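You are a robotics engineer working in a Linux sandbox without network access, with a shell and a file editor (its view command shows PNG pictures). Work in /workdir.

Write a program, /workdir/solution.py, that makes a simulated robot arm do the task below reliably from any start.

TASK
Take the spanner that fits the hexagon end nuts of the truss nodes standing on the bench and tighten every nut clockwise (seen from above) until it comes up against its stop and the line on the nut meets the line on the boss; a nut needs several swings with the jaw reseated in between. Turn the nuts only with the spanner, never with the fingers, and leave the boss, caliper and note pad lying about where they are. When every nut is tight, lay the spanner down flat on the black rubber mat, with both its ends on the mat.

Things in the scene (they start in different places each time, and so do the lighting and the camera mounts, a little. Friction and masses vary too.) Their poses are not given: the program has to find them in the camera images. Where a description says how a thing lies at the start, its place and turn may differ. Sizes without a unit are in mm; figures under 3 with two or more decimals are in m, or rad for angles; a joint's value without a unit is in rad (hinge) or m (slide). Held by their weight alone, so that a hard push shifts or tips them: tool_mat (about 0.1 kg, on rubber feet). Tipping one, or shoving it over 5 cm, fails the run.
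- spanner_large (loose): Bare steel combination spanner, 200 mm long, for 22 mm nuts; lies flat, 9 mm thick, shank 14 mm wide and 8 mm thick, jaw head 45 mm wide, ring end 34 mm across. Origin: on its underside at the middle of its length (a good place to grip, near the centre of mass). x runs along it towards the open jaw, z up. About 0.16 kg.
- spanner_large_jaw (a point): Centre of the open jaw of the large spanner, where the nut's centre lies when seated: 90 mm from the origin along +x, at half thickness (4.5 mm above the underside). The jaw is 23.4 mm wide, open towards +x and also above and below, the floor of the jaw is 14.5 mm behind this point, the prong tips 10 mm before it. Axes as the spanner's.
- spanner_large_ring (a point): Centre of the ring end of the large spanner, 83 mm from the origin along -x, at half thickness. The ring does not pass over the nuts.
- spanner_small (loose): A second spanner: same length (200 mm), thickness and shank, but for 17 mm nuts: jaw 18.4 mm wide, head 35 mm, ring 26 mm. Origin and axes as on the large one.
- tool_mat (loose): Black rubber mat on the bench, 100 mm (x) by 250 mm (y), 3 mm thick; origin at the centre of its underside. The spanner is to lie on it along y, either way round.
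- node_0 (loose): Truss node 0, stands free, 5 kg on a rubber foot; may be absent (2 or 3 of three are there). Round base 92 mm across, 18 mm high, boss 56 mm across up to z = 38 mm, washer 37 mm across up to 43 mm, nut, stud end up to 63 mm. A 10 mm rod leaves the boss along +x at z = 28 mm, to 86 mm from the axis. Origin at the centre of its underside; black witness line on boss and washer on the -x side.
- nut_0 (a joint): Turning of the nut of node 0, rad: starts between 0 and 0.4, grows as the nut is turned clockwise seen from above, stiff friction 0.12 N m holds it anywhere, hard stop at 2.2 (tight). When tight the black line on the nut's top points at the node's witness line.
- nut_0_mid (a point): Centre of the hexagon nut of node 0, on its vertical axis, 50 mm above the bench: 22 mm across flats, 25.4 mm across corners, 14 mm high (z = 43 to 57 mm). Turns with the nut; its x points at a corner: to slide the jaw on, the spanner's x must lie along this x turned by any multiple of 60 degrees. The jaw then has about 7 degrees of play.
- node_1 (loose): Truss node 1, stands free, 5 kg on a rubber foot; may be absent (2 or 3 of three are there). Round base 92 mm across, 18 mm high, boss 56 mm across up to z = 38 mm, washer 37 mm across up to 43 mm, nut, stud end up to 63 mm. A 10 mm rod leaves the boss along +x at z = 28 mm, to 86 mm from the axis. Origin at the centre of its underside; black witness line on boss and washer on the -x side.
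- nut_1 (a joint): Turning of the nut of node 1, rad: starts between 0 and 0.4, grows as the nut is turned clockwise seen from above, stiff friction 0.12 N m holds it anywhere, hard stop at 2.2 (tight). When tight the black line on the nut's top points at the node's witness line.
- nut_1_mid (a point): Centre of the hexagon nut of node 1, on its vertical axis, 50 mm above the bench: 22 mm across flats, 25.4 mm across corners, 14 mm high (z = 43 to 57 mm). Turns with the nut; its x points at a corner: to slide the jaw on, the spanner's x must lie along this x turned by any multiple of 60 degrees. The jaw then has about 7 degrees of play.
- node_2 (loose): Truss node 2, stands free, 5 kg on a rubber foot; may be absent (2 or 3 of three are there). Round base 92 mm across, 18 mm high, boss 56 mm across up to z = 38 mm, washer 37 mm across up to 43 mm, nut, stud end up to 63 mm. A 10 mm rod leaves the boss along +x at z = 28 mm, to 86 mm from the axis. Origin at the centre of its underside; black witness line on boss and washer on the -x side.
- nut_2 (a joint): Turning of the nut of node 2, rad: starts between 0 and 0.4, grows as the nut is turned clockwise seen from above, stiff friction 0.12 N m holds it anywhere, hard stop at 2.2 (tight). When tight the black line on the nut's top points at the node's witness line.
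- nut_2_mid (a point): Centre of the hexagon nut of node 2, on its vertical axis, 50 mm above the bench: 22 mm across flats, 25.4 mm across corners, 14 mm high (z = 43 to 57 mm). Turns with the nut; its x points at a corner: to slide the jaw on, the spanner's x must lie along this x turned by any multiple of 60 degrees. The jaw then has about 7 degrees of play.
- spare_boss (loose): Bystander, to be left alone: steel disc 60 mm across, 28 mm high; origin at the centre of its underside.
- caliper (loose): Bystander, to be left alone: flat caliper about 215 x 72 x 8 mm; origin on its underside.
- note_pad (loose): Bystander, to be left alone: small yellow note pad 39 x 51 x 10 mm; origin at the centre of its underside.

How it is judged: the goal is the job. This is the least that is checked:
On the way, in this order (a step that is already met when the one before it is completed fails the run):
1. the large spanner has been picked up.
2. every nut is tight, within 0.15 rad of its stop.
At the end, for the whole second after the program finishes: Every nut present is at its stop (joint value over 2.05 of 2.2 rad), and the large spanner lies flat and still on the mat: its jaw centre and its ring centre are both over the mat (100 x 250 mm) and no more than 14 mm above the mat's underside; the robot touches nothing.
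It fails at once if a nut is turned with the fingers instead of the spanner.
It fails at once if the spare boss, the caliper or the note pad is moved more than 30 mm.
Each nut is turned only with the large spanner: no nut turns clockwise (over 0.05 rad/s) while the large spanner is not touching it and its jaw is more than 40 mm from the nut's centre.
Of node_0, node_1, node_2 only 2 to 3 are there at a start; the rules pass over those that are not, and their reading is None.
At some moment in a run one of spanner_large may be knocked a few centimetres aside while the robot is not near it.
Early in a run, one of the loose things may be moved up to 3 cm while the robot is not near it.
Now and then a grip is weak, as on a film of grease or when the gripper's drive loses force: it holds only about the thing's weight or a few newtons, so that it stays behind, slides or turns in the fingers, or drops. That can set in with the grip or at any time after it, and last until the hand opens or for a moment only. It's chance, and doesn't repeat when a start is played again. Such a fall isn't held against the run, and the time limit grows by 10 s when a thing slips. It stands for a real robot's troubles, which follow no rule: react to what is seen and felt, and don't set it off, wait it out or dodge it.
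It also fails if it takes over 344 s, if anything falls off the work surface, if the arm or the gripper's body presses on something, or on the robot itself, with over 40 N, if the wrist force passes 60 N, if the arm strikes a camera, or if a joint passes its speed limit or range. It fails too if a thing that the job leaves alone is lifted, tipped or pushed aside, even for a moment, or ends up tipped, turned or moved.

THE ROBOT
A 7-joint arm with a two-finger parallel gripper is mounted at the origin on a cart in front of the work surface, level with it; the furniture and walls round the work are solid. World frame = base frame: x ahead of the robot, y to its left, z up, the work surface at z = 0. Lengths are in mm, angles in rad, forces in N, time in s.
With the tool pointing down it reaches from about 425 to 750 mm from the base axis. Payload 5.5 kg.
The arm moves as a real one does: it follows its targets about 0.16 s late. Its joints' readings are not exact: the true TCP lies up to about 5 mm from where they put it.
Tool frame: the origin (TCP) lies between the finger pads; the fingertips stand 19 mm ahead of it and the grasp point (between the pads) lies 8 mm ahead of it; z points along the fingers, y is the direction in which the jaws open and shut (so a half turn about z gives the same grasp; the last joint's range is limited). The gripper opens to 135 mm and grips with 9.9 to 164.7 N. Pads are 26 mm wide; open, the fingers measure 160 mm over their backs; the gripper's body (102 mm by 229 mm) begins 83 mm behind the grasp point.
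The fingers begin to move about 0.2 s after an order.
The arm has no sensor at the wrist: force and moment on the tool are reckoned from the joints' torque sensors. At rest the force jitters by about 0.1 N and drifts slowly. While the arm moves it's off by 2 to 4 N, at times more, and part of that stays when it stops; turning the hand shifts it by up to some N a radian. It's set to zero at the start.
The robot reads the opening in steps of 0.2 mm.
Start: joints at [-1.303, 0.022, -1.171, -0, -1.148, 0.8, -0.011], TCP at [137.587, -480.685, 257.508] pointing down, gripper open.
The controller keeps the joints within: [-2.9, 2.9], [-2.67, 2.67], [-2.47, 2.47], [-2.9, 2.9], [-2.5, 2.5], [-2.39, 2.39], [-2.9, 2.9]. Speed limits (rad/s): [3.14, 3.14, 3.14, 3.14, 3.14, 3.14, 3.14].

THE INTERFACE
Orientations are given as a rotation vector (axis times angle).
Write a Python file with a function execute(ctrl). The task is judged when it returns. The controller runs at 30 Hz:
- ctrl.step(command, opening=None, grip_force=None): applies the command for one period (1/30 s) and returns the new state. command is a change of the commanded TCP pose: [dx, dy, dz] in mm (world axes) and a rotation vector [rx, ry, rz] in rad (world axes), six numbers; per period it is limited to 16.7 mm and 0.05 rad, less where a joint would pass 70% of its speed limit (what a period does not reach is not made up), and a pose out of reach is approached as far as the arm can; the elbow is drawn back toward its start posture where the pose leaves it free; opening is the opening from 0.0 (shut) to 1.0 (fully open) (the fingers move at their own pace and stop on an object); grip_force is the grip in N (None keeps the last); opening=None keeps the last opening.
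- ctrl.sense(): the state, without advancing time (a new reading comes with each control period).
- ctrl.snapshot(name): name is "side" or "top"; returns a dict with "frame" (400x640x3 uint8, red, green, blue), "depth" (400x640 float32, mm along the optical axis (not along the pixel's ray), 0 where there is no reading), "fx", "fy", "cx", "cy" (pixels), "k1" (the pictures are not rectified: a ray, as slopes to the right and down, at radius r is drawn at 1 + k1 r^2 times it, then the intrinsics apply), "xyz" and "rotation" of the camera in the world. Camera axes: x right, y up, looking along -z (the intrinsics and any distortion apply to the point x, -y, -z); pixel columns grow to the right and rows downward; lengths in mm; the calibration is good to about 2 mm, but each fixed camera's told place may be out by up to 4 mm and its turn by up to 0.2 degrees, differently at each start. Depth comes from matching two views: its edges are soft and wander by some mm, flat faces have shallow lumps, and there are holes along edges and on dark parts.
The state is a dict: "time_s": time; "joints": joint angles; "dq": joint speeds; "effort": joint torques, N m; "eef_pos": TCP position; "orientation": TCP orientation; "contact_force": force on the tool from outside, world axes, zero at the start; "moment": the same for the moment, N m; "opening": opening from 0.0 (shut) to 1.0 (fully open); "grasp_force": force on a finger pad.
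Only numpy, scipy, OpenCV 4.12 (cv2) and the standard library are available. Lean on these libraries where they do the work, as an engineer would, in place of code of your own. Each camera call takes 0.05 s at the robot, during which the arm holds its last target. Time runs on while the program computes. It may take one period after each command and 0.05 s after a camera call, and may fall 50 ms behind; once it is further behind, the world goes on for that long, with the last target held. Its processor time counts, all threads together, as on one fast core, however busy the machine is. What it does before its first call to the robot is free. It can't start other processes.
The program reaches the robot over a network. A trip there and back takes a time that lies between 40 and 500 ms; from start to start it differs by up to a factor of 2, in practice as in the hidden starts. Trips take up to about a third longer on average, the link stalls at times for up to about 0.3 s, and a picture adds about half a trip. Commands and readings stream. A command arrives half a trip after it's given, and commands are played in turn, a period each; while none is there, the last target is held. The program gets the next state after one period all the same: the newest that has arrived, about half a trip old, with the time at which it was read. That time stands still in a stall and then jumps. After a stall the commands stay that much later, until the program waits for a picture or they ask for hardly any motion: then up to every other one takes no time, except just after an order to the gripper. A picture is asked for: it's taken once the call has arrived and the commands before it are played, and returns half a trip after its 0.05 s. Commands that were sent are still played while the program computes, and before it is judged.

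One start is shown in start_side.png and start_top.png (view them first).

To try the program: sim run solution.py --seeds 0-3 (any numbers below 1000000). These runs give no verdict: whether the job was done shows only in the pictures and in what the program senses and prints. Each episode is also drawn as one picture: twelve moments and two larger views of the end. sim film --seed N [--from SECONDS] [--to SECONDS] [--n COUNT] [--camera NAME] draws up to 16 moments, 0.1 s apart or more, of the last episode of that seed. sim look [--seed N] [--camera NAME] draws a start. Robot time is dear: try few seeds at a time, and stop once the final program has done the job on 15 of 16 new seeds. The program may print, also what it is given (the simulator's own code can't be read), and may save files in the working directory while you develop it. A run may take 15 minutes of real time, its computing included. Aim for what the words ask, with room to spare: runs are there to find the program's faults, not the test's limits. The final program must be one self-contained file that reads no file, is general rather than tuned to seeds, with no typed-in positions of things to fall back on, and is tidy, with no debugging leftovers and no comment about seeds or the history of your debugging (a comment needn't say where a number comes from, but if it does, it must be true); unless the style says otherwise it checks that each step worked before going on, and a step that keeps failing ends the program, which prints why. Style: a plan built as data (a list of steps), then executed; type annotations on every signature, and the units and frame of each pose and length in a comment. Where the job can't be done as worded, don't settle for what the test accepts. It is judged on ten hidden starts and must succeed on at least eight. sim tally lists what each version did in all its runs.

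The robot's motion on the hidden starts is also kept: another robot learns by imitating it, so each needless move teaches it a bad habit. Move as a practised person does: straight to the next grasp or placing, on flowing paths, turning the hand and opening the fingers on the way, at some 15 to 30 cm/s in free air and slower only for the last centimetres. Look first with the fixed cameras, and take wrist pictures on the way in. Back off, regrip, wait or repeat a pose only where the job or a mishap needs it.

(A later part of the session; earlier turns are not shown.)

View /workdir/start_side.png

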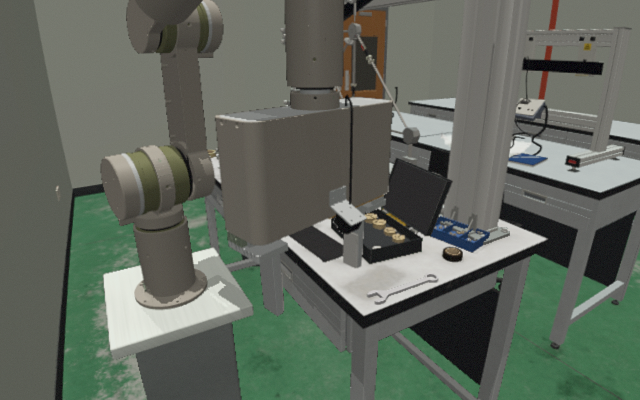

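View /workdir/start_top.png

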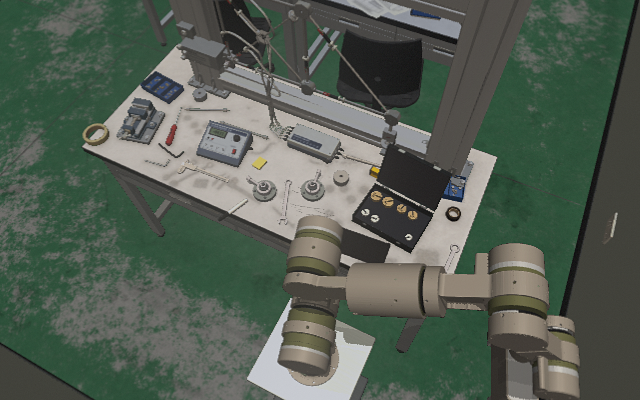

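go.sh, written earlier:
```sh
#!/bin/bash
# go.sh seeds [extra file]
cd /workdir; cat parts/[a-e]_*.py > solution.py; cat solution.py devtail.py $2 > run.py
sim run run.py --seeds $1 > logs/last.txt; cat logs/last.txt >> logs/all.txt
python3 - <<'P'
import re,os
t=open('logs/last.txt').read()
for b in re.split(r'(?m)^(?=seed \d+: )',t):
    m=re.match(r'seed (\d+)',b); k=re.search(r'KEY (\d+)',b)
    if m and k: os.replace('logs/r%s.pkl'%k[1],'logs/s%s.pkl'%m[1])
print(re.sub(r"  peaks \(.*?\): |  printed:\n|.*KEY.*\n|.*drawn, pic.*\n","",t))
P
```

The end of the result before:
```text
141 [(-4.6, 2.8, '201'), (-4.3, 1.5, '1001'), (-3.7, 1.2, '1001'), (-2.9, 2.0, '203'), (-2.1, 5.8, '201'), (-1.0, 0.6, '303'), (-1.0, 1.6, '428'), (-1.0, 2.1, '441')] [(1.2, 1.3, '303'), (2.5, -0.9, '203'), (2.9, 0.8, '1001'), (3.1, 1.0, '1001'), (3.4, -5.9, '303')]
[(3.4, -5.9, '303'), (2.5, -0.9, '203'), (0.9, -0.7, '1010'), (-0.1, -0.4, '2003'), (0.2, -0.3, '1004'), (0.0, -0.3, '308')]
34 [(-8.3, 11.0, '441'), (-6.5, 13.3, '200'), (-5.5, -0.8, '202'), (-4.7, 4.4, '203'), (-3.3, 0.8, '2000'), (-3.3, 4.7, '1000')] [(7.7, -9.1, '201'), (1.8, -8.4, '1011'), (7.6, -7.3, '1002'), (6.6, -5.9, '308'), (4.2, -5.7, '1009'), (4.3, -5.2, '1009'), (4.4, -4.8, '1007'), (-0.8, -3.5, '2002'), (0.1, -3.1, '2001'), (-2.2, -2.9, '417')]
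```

```bash
cd /workdir; export OMP_NUM_THREADS=1; cat > e1.py <<'E'
from ed import sub
sub('e_job.py','''        legs = self.carry(self.place_jaw(centre, heading, FIRST_GAP), heading, PITCH)
''','''        lowered = self.place_jaw(centre, heading, FIRST_GAP)
        legs = self.carry(lowered, heading, PITCH)
''','''            node.turn = min(node.turn + swing.start - swing.end - LAG, NUT_STOP)
            if np''','''            if np''',
'''            node.felt, self.offset, self.gauged = centre, centre - node.pose.xy, True
''','''            node.felt, self.offset, self.gauged = centre, centre - node.pose.xy, True
            if swing is swings[0] and (centre - lowered[:2]) @ unit(heading) - self.lever < 28:
                raise StepFailed("the jaw may have come down on the nut and been tilted up to the stud")
            node.turn = min(node.turn + swing.start - swing.end - LAG, NUT_STOP)
''',
'''        if (arm.now.heading > swing.end + 0.06 or scatter > 2 or not -22 < solution[2] - self.lever < 14
''','''        shortest = self.lever - (5.5 if self.gauged else 22)  # on the stud, the lever would seem 7 mm shorter
        if (arm.now.heading > swing.end + 0.06 or scatter > 2 or not shortest < solution[2] < self.lever + 14
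''')
E
PYTHONPATH=. python3 e1.py; ./go.sh 2001 x_mv2.py | grep -v 'travel'; python3 chk.py 2001; python3 -m pyflakes solution.py; awk 'length>120' solution.py
```

View /workdir/pics/a.png

```text
seed 2001: ran (88.46 s, 4.89 s of it while the program computed)
{'wrist_N': 27.27, 'joint_speed': 0.54}
    1.4 s, survey the bench: done
       INJECT
       7.8-12.8 grasp gz 18.2 al 0 at [408. -89.  18.] h 92
    12.8 s, pick up the large spanner: done
       16.2-22.5 seat h -3 resid [-25.1   0.6]
       24.2-24.7 seat h -31 resid [-0.3 -2.9]
       22.5-27.0 swing to -73 L 85.4>80.5 dC [-6.2  0.5]
    27.0 s, tighten nut 1 of 2: the jaw may have come down on the nut and been tilted up to the stud
       32.7-36.2 grasp gz 18.3 al 0 at [438. 147.  21.] h -91
       39.3-42.0 seat h -3 resid [-3.3  0.3]
       43.6-43.9 seat h -32 resid [-0.1 -2.9]
       42.0-46.2 swing to -73 L 85.4>89.2 dC [ 2.5 -0.6]
       48.2-50.2 seat h -4 resid [ 1.3 -0.4]
       50.2-52.8 swing to -78 L 89.2>89.9 dC [-0.6 -0.4]
       56.3-58.7 seat h 3 resid [1.7 0.6]
       58.7-61.5 swing to -78 L 89.9>89.7 dC [-1.4 -0.5]
    62.2 s, tighten nut 1 of 2: done
       65.5-67.7 seat h 45 resid [-1.8  0.3]
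       67.7-70.0 swing to -22 L 89.7>90.1 dC [-0.7 -0.5]
       72.1-74.4 seat h 48 resid [ 0.9 -0.7]
       74.4-77.1 swing to -30 L 90.1>89.9 dC [-1.2 -1. ]
    78.0 s, tighten nut 2 of 2: done
    83.5 s, lay the spanner on the mat: done
    END 83.5 offset [-2.2 -3.2] parallax [ 4. -8.]
1 run
```

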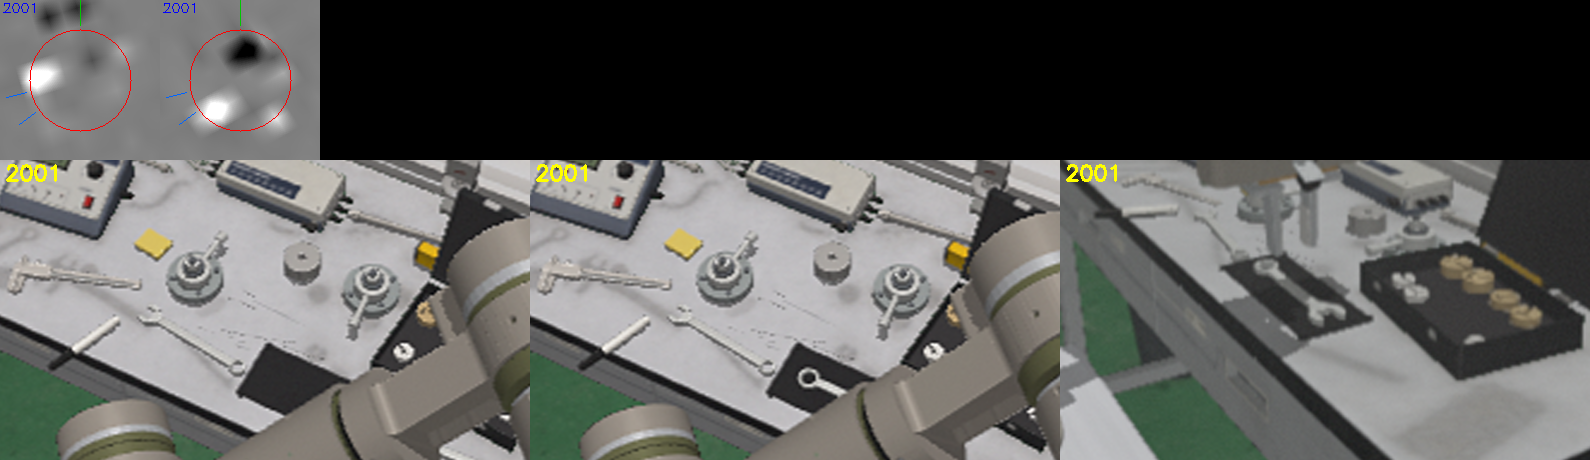

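```bash
cd /workdir; export OMP_NUM_THREADS=1; ./go.sh 500-523 x_look2.py | grep -v "wrist\|END\|done\|: ran"; mv logs/s5??.pkl looks/; python3 t18.py 'looks/s5??.pkl'
```

View /workdir/pics/v0.png

```text
    1.5 s, survey the bench: the large spanner was not seen
    19.4 s, survey the bench: the large spanner was not seen
    38.4 s, survey the bench: the large spanner was not seen
    57.6 s, survey the bench: the large spanner was not seen
    77.1 s, survey the bench: the large spanner was not seen
    95.1 s, survey the bench: the large spanner was not seen
    113.5 s, survey the bench: the large spanner was not seen
    131.0 s, survey the bench: the large spanner was not seen
    Giving up: could not survey the bench in 8 attempts.
24 run

500 ok  2.3s nodes 3 sw [2, 2, 2] mat -17 (454,296 1.10 1.34) [-16. -13.] dh -0.00
501 ok  4.5s nodes 2 sw [2, 2] mat -10 (415,263 1.31 1.19) [  0. -17.] dh 0.01
502 ok  2.2s nodes 2 sw [2, 2] mat -2 (486,-201 1.23 1.50) [1. 0.] dh 0.01
503 ok  2.4s nodes 3 sw [2, 2, 2] mat -7 (413,-117 1.24 1.52) [4. 4.] dh 0.01
504 ok  2.3s nodes 3 sw [2, 2, 3] mat -6 (456,-243 0.79 1.67) [-4. -3.] dh -0.03
505 ok  3.3s nodes 2 sw [2, 2] mat -2 (419,-112 1.08 1.69) [5. 4.] dh -0.00
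506 ok  2.2s nodes 2 sw [2, 2] mat -4 (417,-158 1.23 1.46) [10.  6.] dh -0.00
507 ok  2.3s nodes 2 sw [2, 2] mat -5 (426,-187 1.21 1.44) [ 3. -5.] dh -0.01
508 ok  2.2s nodes 2 sw [2, 2] mat -4 (489,325 1.21 1.39) [17.  5.] dh -0.01
509 ok  2.2s nodes 3 sw [2, 2, 2] mat -1 (434,289 0.98 1.41) [8. 8.] dh 0.00
510 BAD 13.7s nodes 2 sw [2, 2] mat -1 None
511 ok  2.2s nodes 2 sw [2, 2] mat -12 (477,313 1.26 1.37) [  9. -21.] dh 0.01
512 ok  2.2s nodes 3 sw [2, 2, 2] mat -6 (430,-204 1.19 1.68) [ 1. -1.] dh -0.01
513 ok  2.2s nodes 3 sw [2, 2, 2] mat -5 (441,-182 1.02 1.40) [4. 5.] dh 0.01
514 ok  2.3s nodes 3 sw [2, 2, 2] mat -10 (414,-195 1.29 1.76) [-0.  2.] dh -0.01
515 ok  2.1s nodes 3 sw [3, 2, 2] mat -4 (422,-192 1.34 1.89) [-9.  4.] dh -0.01
516 ok  2.2s nodes 3 sw [2, 2, 2] mat -6 (409,322 1.24 1.45) [ 4. -6.] dh -0.00
517 ok  2.4s nodes 2 sw [2, 2] mat -11 (417,-192 1.12 1.65) [ 3. -4.] dh -0.01
518 ok  2.2s nodes 2 sw [2, 2] mat -2 (426,-199 1.24 1.78) [-8.  2.] dh -0.00
519 ok  8.2s nodes 3 sw [3, 2, 2] mat -1 (406,-191 0.92 1.29) [ 5. -1.] dh 0.01
520 ok  2.2s nodes 2 sw [2, 2] mat -10 (426,-181 1.30 1.70) [1. 2.] dh -0.00
521 ok  2.3s nodes 2 sw [2, 2] mat -11 (413,-203 1.21 1.69) [3. 1.] dh -0.01
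522 ok  2.2s nodes 2 sw [2, 2] mat -7 (438,-122 1.28 1.60) [-4. -4.] dh 0.00
523 ok  2.2s nodes 3 sw [2, 2, 2] mat -6 (516,-243 1.12 1.47) [ 20. -16.] dh 0.00
```

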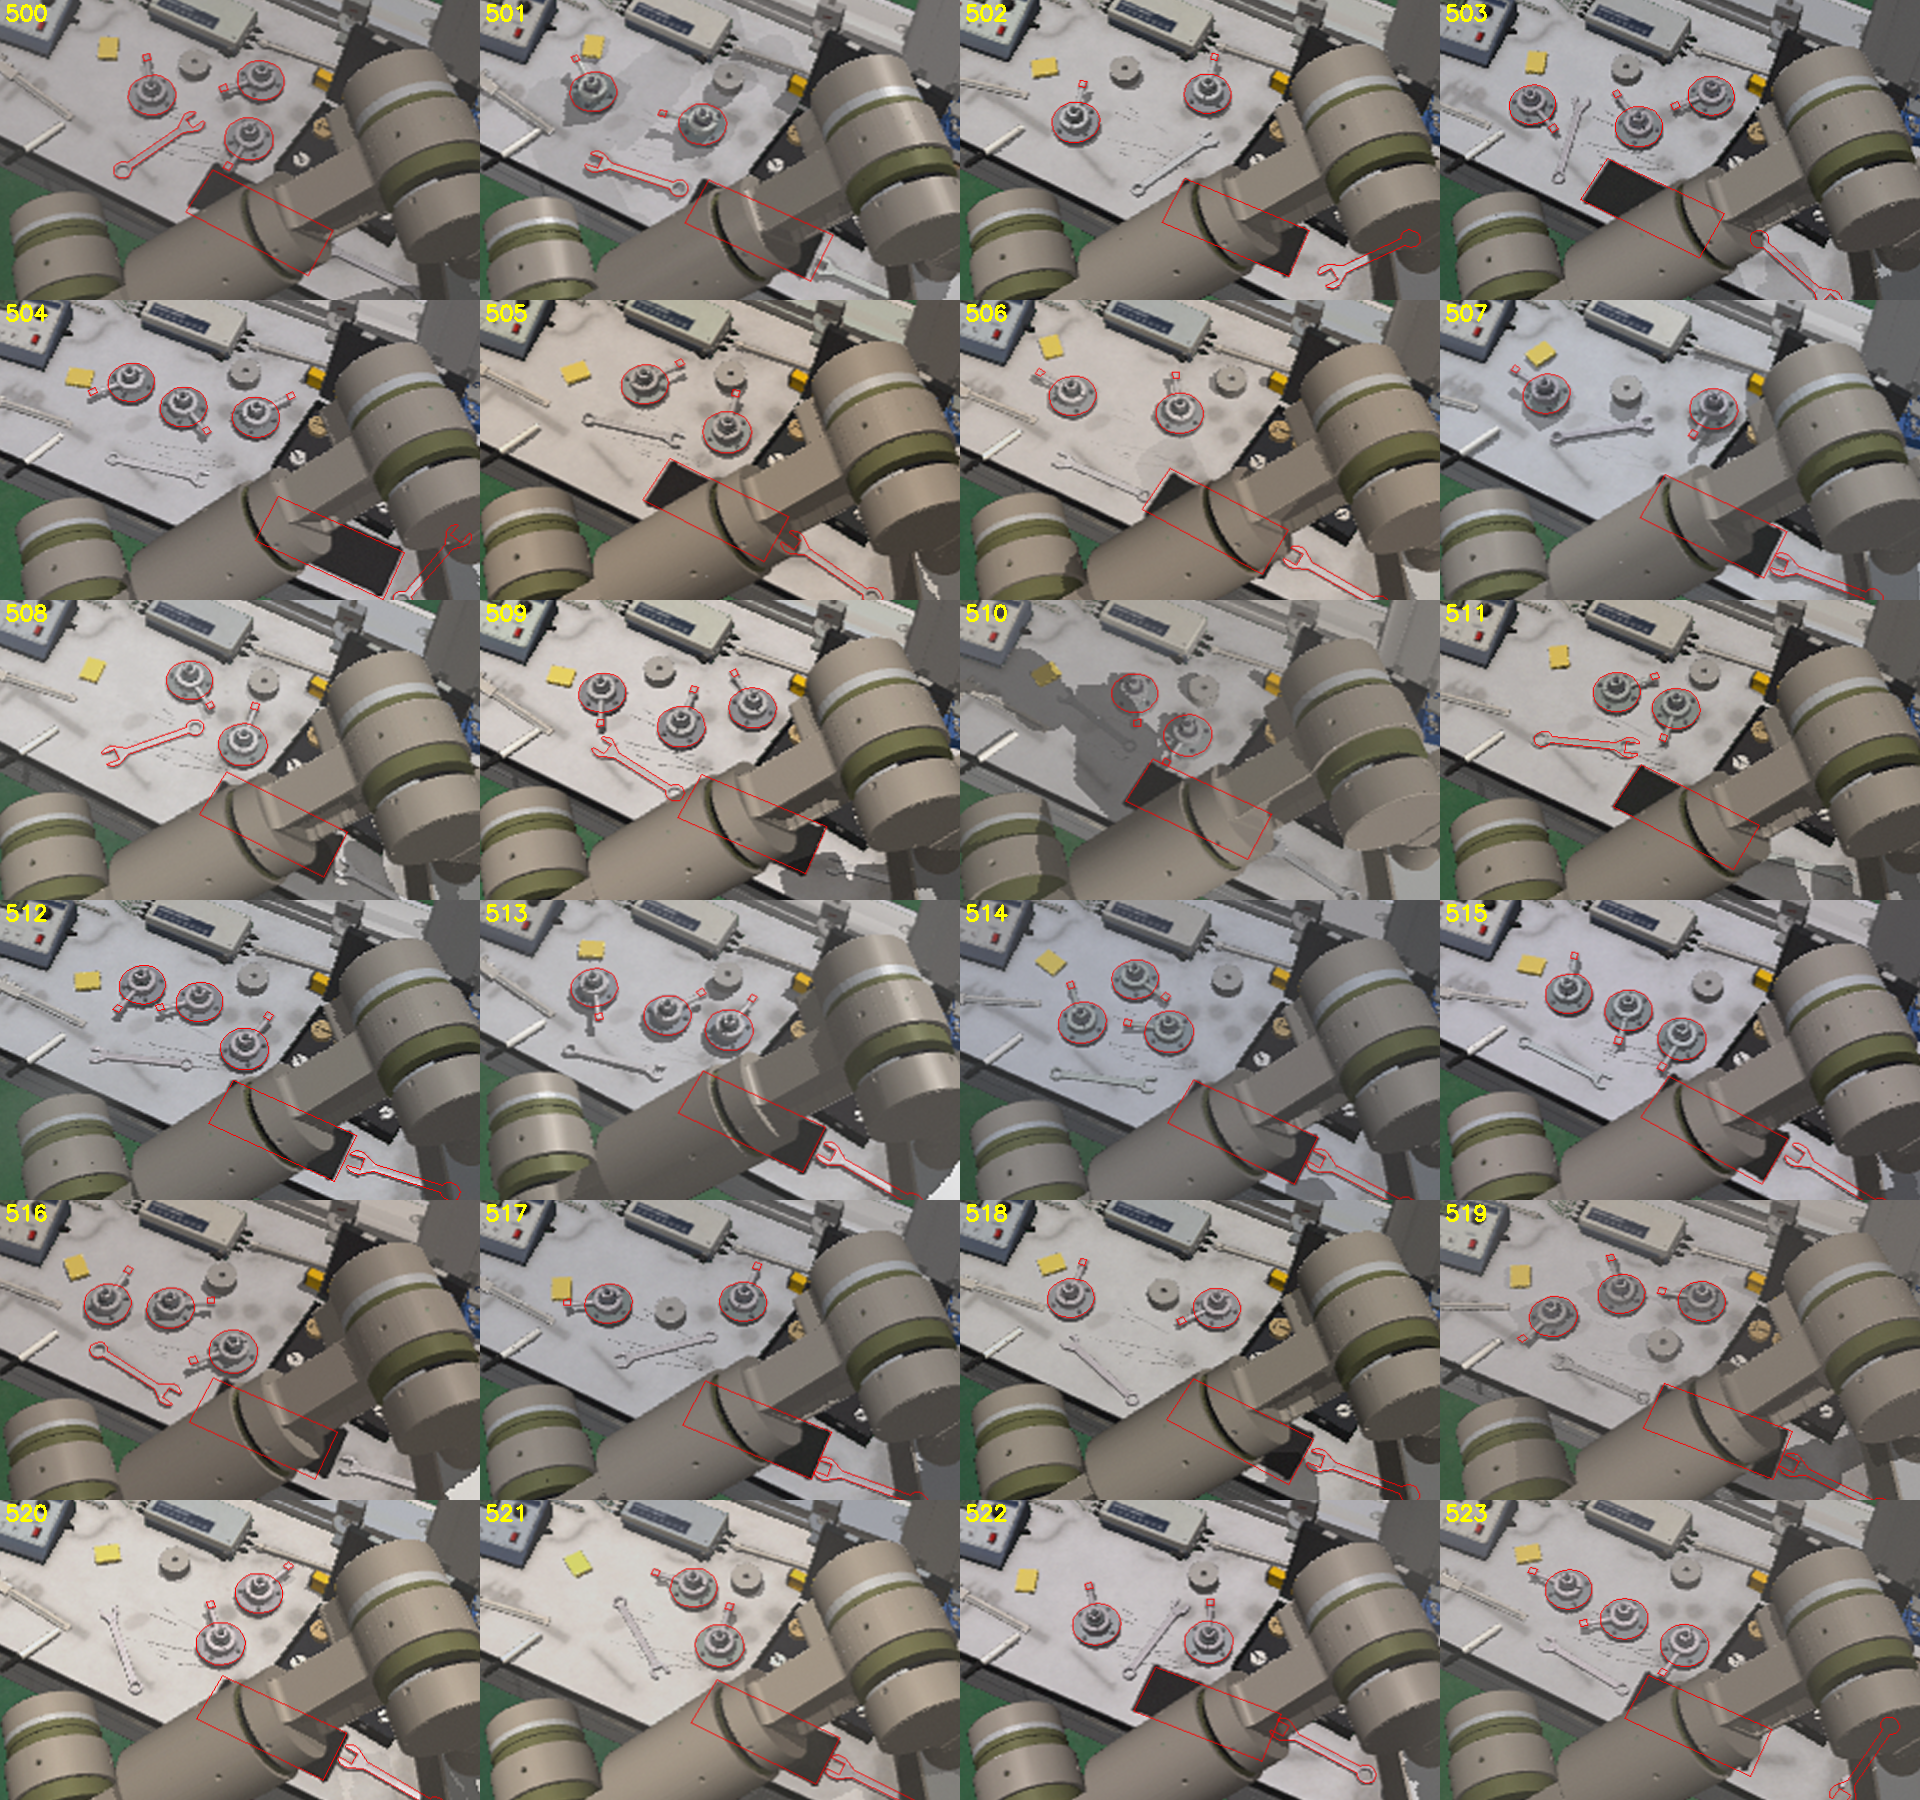

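```bash
cd /workdir; export OMP_NUM_THREADS=1; cat > t56.py <<'E'
from t18 import *
log,pics,_=pickle.load(open('looks/s510.pkl','rb')); rows=[]
for i in (0,2):
    P=[View(p[3]) for p in pics[i:i+2]]
    for v in P:
        c=tuple(map(float,v.pixels(np.array([[480,350,0.]]))[0])); cr=lambda im:cv2.resize(cv2.getRectSubPix(im,(130,80),c),None,fx=3,fy=3,interpolation=cv2.INTER_CUBIC)
        rows.append(np.hstack([cv2.convertScaleAbs(cr(v.shot['frame'][...,::-1].copy()),alpha=1.5)]+[cr(cv2.cvtColor(np.clip(128+900*l,0,255).astype('u1'),cv2.COLOR_GRAY2BGR)) for l in v.steel()]))
        print(v.white, v.probe(v.grey,np.array([[480,330,0.],[450,350,0],[520,400,0]]))/v.white)
    for s in find_spanners(P,8): print([(p.xy.round(),round(p.heading,2),round(p.score,2)) for p in s.per_view],round(s.score,2),round(s.edges,2),round(s.largeness,2))
cv2.imwrite('pics/b.png',np.vstack(rows))
E
python3 t56.py
```

View /workdir/pics/b.png

```text
163.0 [0.6514031 0.65625   0.6000647]
135.0 [0.61035156 0.5949074  0.56202257]
[(array([ 405., -118.]), 1.39, 0.56), (array([ 416., -121.]), 1.38, 0.82)] 1.0 0.31 0.8
[(array([746., 553.]), 7.48, 0.25), (array([754., 544.]), 7.56, 0.6)] 0.65 0.17 0.54
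[(array([449., 548.]), 7.8, 0.4), (array([463., 565.]), 7.8, 0.69)] 0.8 0.11 0.32
[(array([700., 533.]), 1.18, 0.29), (array([725., 547.]), 1.1, 0.43)] 0.52 0.11 0.79
[(array([751., 564.]), 1.17, 0.27), (array([760., 557.]), 1.27, 0.6)] 0.66 0.2 0.64
[(array([506., 378.]), 1.33, 0.38), (array([523., 392.]), 1.26, 0.49)] 0.62 0.43 0.52
[(array([368., 520.]), 5.97, 0.39), (array([383., 503.]), 5.97, 0.52)] 0.65 0.21 0.56
[(array([516., 420.]), 4.6, 0.12), (array([511., 439.]), 4.6, 0.33)] 0.36 0.12 0.57
167.0 [0.6412273  0.6437126  0.59489614]
136.0 [0.6038531 0.5938649 0.5496611]
[(array([ 406., -115.]), 1.38, 0.23), (array([ 417., -120.]), 1.39, 0.86)] 0.89 0.29 0.82
[(array([451., 551.]), 1.49, 0.46), (array([465., 559.]), 1.49, 0.83)] 0.95 0.04 0.13
[(array([625., 626.]), 0.18, 0.25), (array([635., 642.]), 0.18, 0.71)] 0.76 0.21 0.62
[(array([719., 449.]), 1.5, 0.18), (array([738., 472.]), 1.52, 0.54)] 0.57 0.35 0.7
[(array([703., 382.]), 4.68, 0.4), (array([683., 361.]), 4.62, 0.26)] 0.48 0.0 0.01
[(array([716., 665.]), 1.36, 0.24), (array([730., 669.]), 1.36, 0.44)] 0.51 0.16 0.5
[(array([407., 507.]), 5.7, 0.19), (array([387., 506.]), 5.7, 0.5)] 0.54 0.2 0.75
[(array([733., 537.]), 1.11, 0.19), (array([734., 563.]), 1.11, 0.49)] 0.53 0.06 0.59
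```

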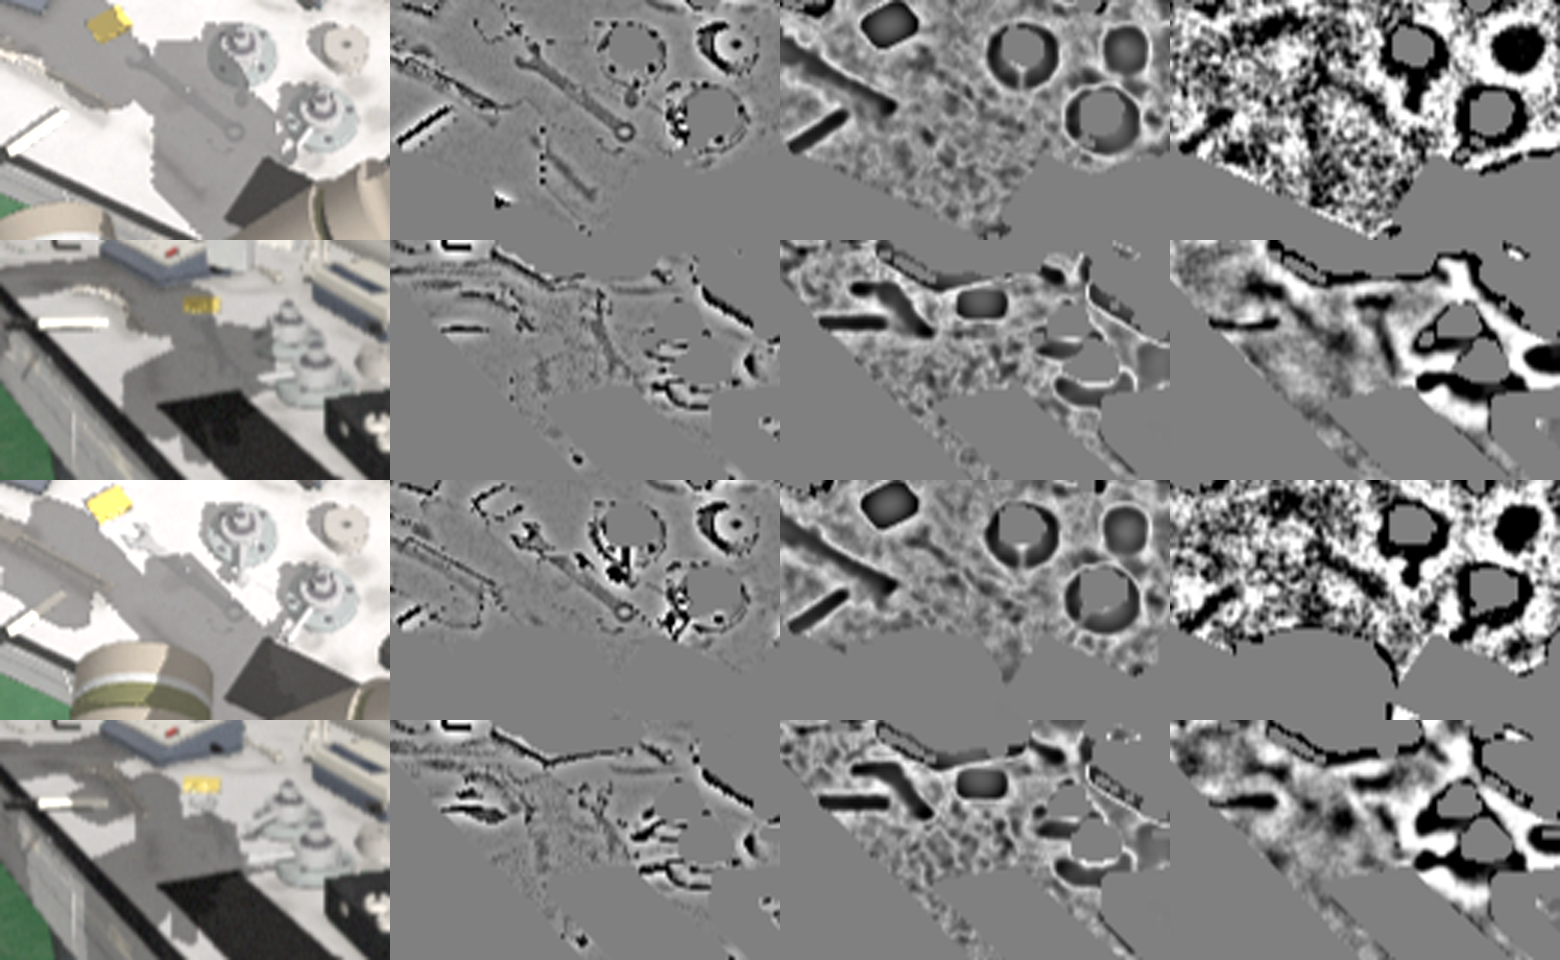

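```bash
cd /workdir; export OMP_NUM_THREADS=1; sed -i 's/\[\[480,350,0.\]\]/[[410,-120,0.]]/; /find_spanners/d' t56.py; python3 t56.py
```

View /workdir/pics/b.png

```text
163.0 [0.6514031 0.65625   0.6000647]
135.0 [0.61035156 0.5949074  0.56202257]
167.0 [0.6412273  0.6437126  0.59489614]
136.0 [0.6038531 0.5938649 0.5496611]
```

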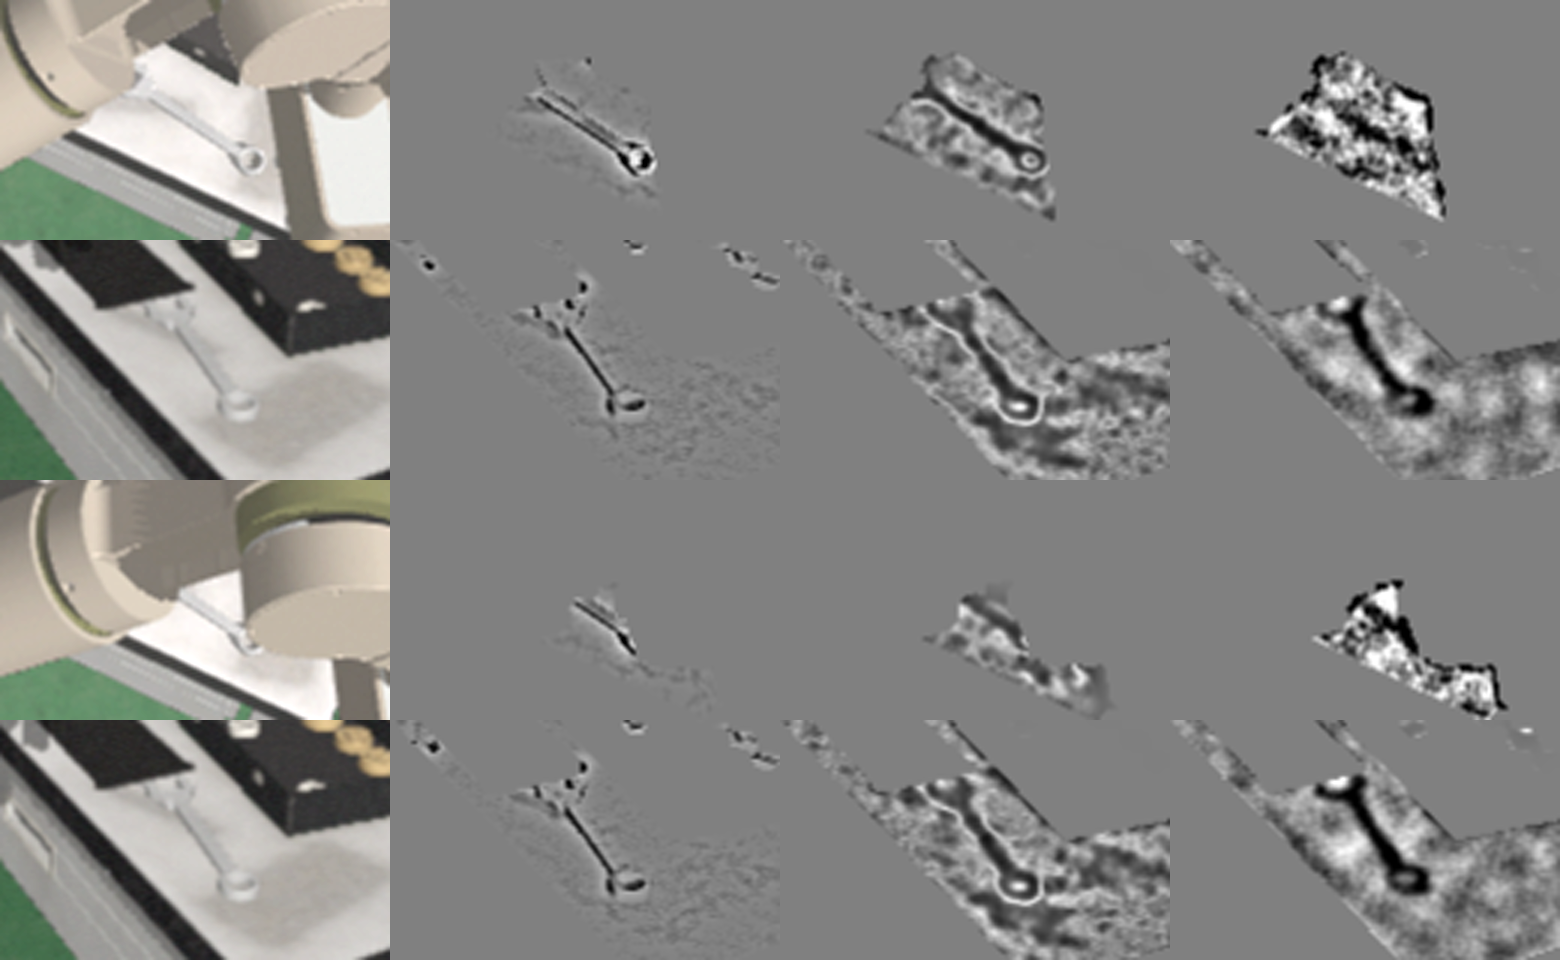

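```bash
cd /workdir; export OMP_NUM_THREADS=1; cat > t57.py <<'E'
from t18 import *
def one(f):
    P=load(f); D=[v.steel() for v in P]; big=find_large_spanner(P) or find_large_spanner(P,18); out=[]
    t=big.per_view[1].xy if big else np.array([416,-121])
    for k,s in enumerate(find_spanners(P,8)):
        if s.score<0.55: continue
        sm=max((np.linalg.norm([fit(v,d,SMALL,p,(22,10),0.025,1).score for v,d,p in zip(P,D,ends)]) for ends in zip(*map(both_ways,s.per_view))))
        out.append((os.path.basename(f)[1:-4],k,bool(np.linalg.norm(s.per_view[1].xy-t)<25),s.per_view[1].xy.round().tolist(),round(s.score,2),round(s.edges,2),round(s.largeness,2),round(float(s.score/sm),2)))
    return out
if __name__=='__main__':
    F=sorted(glob.glob('looks/s???.pkl')+glob.glob('d3/*.pkl')+glob.glob('logs/s[12]???.pkl'))
    R=sum(Pool(4).map(one,F),[]); pickle.dump(R,open('sp.pkl','wb'))
    T=[r for r in R if r[2]]; N=[r for r in R if not r[2]]; print(len(F),len(T),len(N))
    for k in (4,5,6,7):
        print('T',k); [print(r) for r in sorted(T,key=lambda r:r[k])[:7]]
    for k in (6,7):
        print('N',k); [print(r) for r in sorted(N,key=lambda r:-r[k])[:10]]
    print('N prod'); [print(r) for r in sorted([r for r in N if r[6]>0.65 and r[5]>.2],key=lambda r:-r[7]*r[4]**.3)[:14]]
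E
time python3 t57.py
```

```text
151 201 743
T 4
('508', 5, True, [488.0, 324.0], 0.63, 0.52, 0.85, 0.88)
('2002', 1, True, [509.0, 271.0], 0.64, 0.49, 1.51, 1.06)
('07', 3, True, [380.0, 373.0], 0.65, 0.12, 0.32, 0.81)
('417', 3, True, [406.0, -191.0], 0.68, 0.17, 0.48, 0.92)
('430', 2, True, [412.0, -203.0], 0.68, 0.49, 1.62, 1.28)
('410', 6, True, [496.0, 285.0], 0.69, 0.18, 0.43, 0.77)
('329', 4, True, [454.0, 317.0], 0.7, 0.5, 0.8, 0.86)
T 5
('310', 6, True, [417.0, 286.0], 0.88, 0.1, 0.53, 0.97)
('07', 3, True, [380.0, 373.0], 0.65, 0.12, 0.32, 0.81)
('08', 6, True, [456.0, 281.0], 0.72, 0.12, 0.24, 0.88)
('417', 3, True, [406.0, -191.0], 0.68, 0.17, 0.48, 0.92)
('410', 6, True, [496.0, 285.0], 0.69, 0.18, 0.43, 0.77)
('316', 2, True, [433.0, -190.0], 0.78, 0.21, 1.25, 1.09)
('412', 6, True, [412.0, 279.0], 0.7, 0.22, 0.47, 0.78)
T 6
('08', 6, True, [456.0, 281.0], 0.72, 0.12, 0.24, 0.88)
('07', 3, True, [380.0, 373.0], 0.65, 0.12, 0.32, 0.81)
('302', 3, True, [533.0, 232.0], 0.74, 0.27, 0.43, 0.83)
('410', 6, True, [496.0, 285.0], 0.69, 0.18, 0.43, 0.77)
('423', 5, True, [419.0, 272.0], 0.84, 0.26, 0.46, 0.81)
('412', 6, True, [412.0, 279.0], 0.7, 0.22, 0.47, 0.78)
('417', 3, True, [406.0, -191.0], 0.68, 0.17, 0.48, 0.92)
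T 7
('410', 6, True, [496.0, 285.0], 0.69, 0.18, 0.43, 0.77)
('412', 6, True, [412.0, 279.0], 0.7, 0.22, 0.47, 0.78)
('319', 4, True, [493.0, 399.0], 0.98, 0.43, 0.58, 0.8)
('07', 3, True, [380.0, 373.0], 0.65, 0.12, 0.32, 0.81)
('423', 5, True, [419.0, 272.0], 0.84, 0.26, 0.46, 0.81)
('05', 4, True, [443.0, 355.0], 0.9, 0.37, 0.57, 0.83)
('302', 3, True, [533.0, 232.0], 0.74, 0.27, 0.43, 0.83)
N 6
('444', 2, False, [386.0, 496.0], 0.64, 0.67, 1.01, 0.97)
('100', 7, False, [354.0, 508.0], 0.62, 0.54, 0.97, 0.94)
('13', 5, False, [363.0, 517.0], 0.71, 0.53, 0.96, 0.89)
('1010', 6, False, [361.0, 523.0], 0.62, 0.55, 0.96, 0.95)
('313', 6, False, [370.0, 505.0], 0.68, 0.54, 0.96, 0.93)
('426', 6, False, [365.0, 527.0], 0.66, 0.51, 0.95, 0.92)
('446', 5, False, [354.0, 502.0], 0.68, 0.47, 0.95, 0.94)
('04', 7, False, [355.0, 517.0], 0.59, 0.52, 0.94, 0.93)
('13', 3, False, [364.0, 518.0], 0.72, 0.52, 0.94, 0.9)
('306', 6, False, [352.0, 513.0], 0.65, 0.55, 0.94, 0.9)
N 7
('328', 3, False, [722.0, 553.0], 0.58, 0.15, 0.71, 1.32)
('1009', 3, False, [723.0, 542.0], 0.58, 0.07, 0.45, 1.2)
('08', 5, False, [601.0, 325.0], 0.56, 0.13, 0.58, 1.14)
('202', 1, False, [736.0, 574.0], 0.7, 0.01, 0.05, 1.14)
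('427', 3, False, [738.0, 574.0], 0.55, 0.06, 0.46, 1.11)
('505', 4, False, [732.0, 567.0], 0.6, 0.06, 0.32, 1.11)
('517', 6, False, [557.0, 347.0], 0.56, 0.15, 0.72, 1.11)
('446', 4, False, [715.0, 534.0], 0.57, 0.05, 0.27, 1.1)
('15', 4, False, [434.0, 485.0], 0.65, 0.27, 0.77, 1.08)
('516', 4, False, [538.0, 376.0], 0.58, 0.17, 0.72, 1.08)
N prod
('15', 4, False, [434.0, 485.0], 0.65, 0.27, 0.77, 1.08)
('302', 1, False, [437.0, 626.0], 0.91, 0.58, 0.8, 0.97)
('438', 1, False, [437.0, 633.0], 1.04, 0.6, 0.75, 0.93)
('103', 1, False, [437.0, 670.0], 1.07, 0.53, 0.73, 0.92)
('318', 1, False, [430.0, 189.0], 1.28, 0.87, 0.73, 0.85)
('318', 5, False, [430.0, 189.0], 1.28, 0.88, 0.73, 0.85)
('421', 4, False, [447.0, 510.0], 0.8, 0.24, 0.67, 0.97)
('411', 2, False, [440.0, 642.0], 0.94, 0.25, 0.67, 0.92)
('424', 4, False, [407.0, 512.0], 0.78, 0.4, 0.82, 0.97)
('424', 6, False, [407.0, 512.0], 0.78, 0.4, 0.82, 0.97)
('303', 2, False, [443.0, 653.0], 1.0, 0.59, 0.79, 0.9)
('323', 2, False, [419.0, 630.0], 1.0, 0.51, 0.8, 0.9)
('1002', 1, False, [434.0, 611.0], 0.96, 0.62, 0.73, 0.91)
('414', 1, False, [438.0, 668.0], 0.96, 0.52, 0.73, 0.91)

real	7m54.662s
user	28m33.018s
sys	0m10.438s
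```

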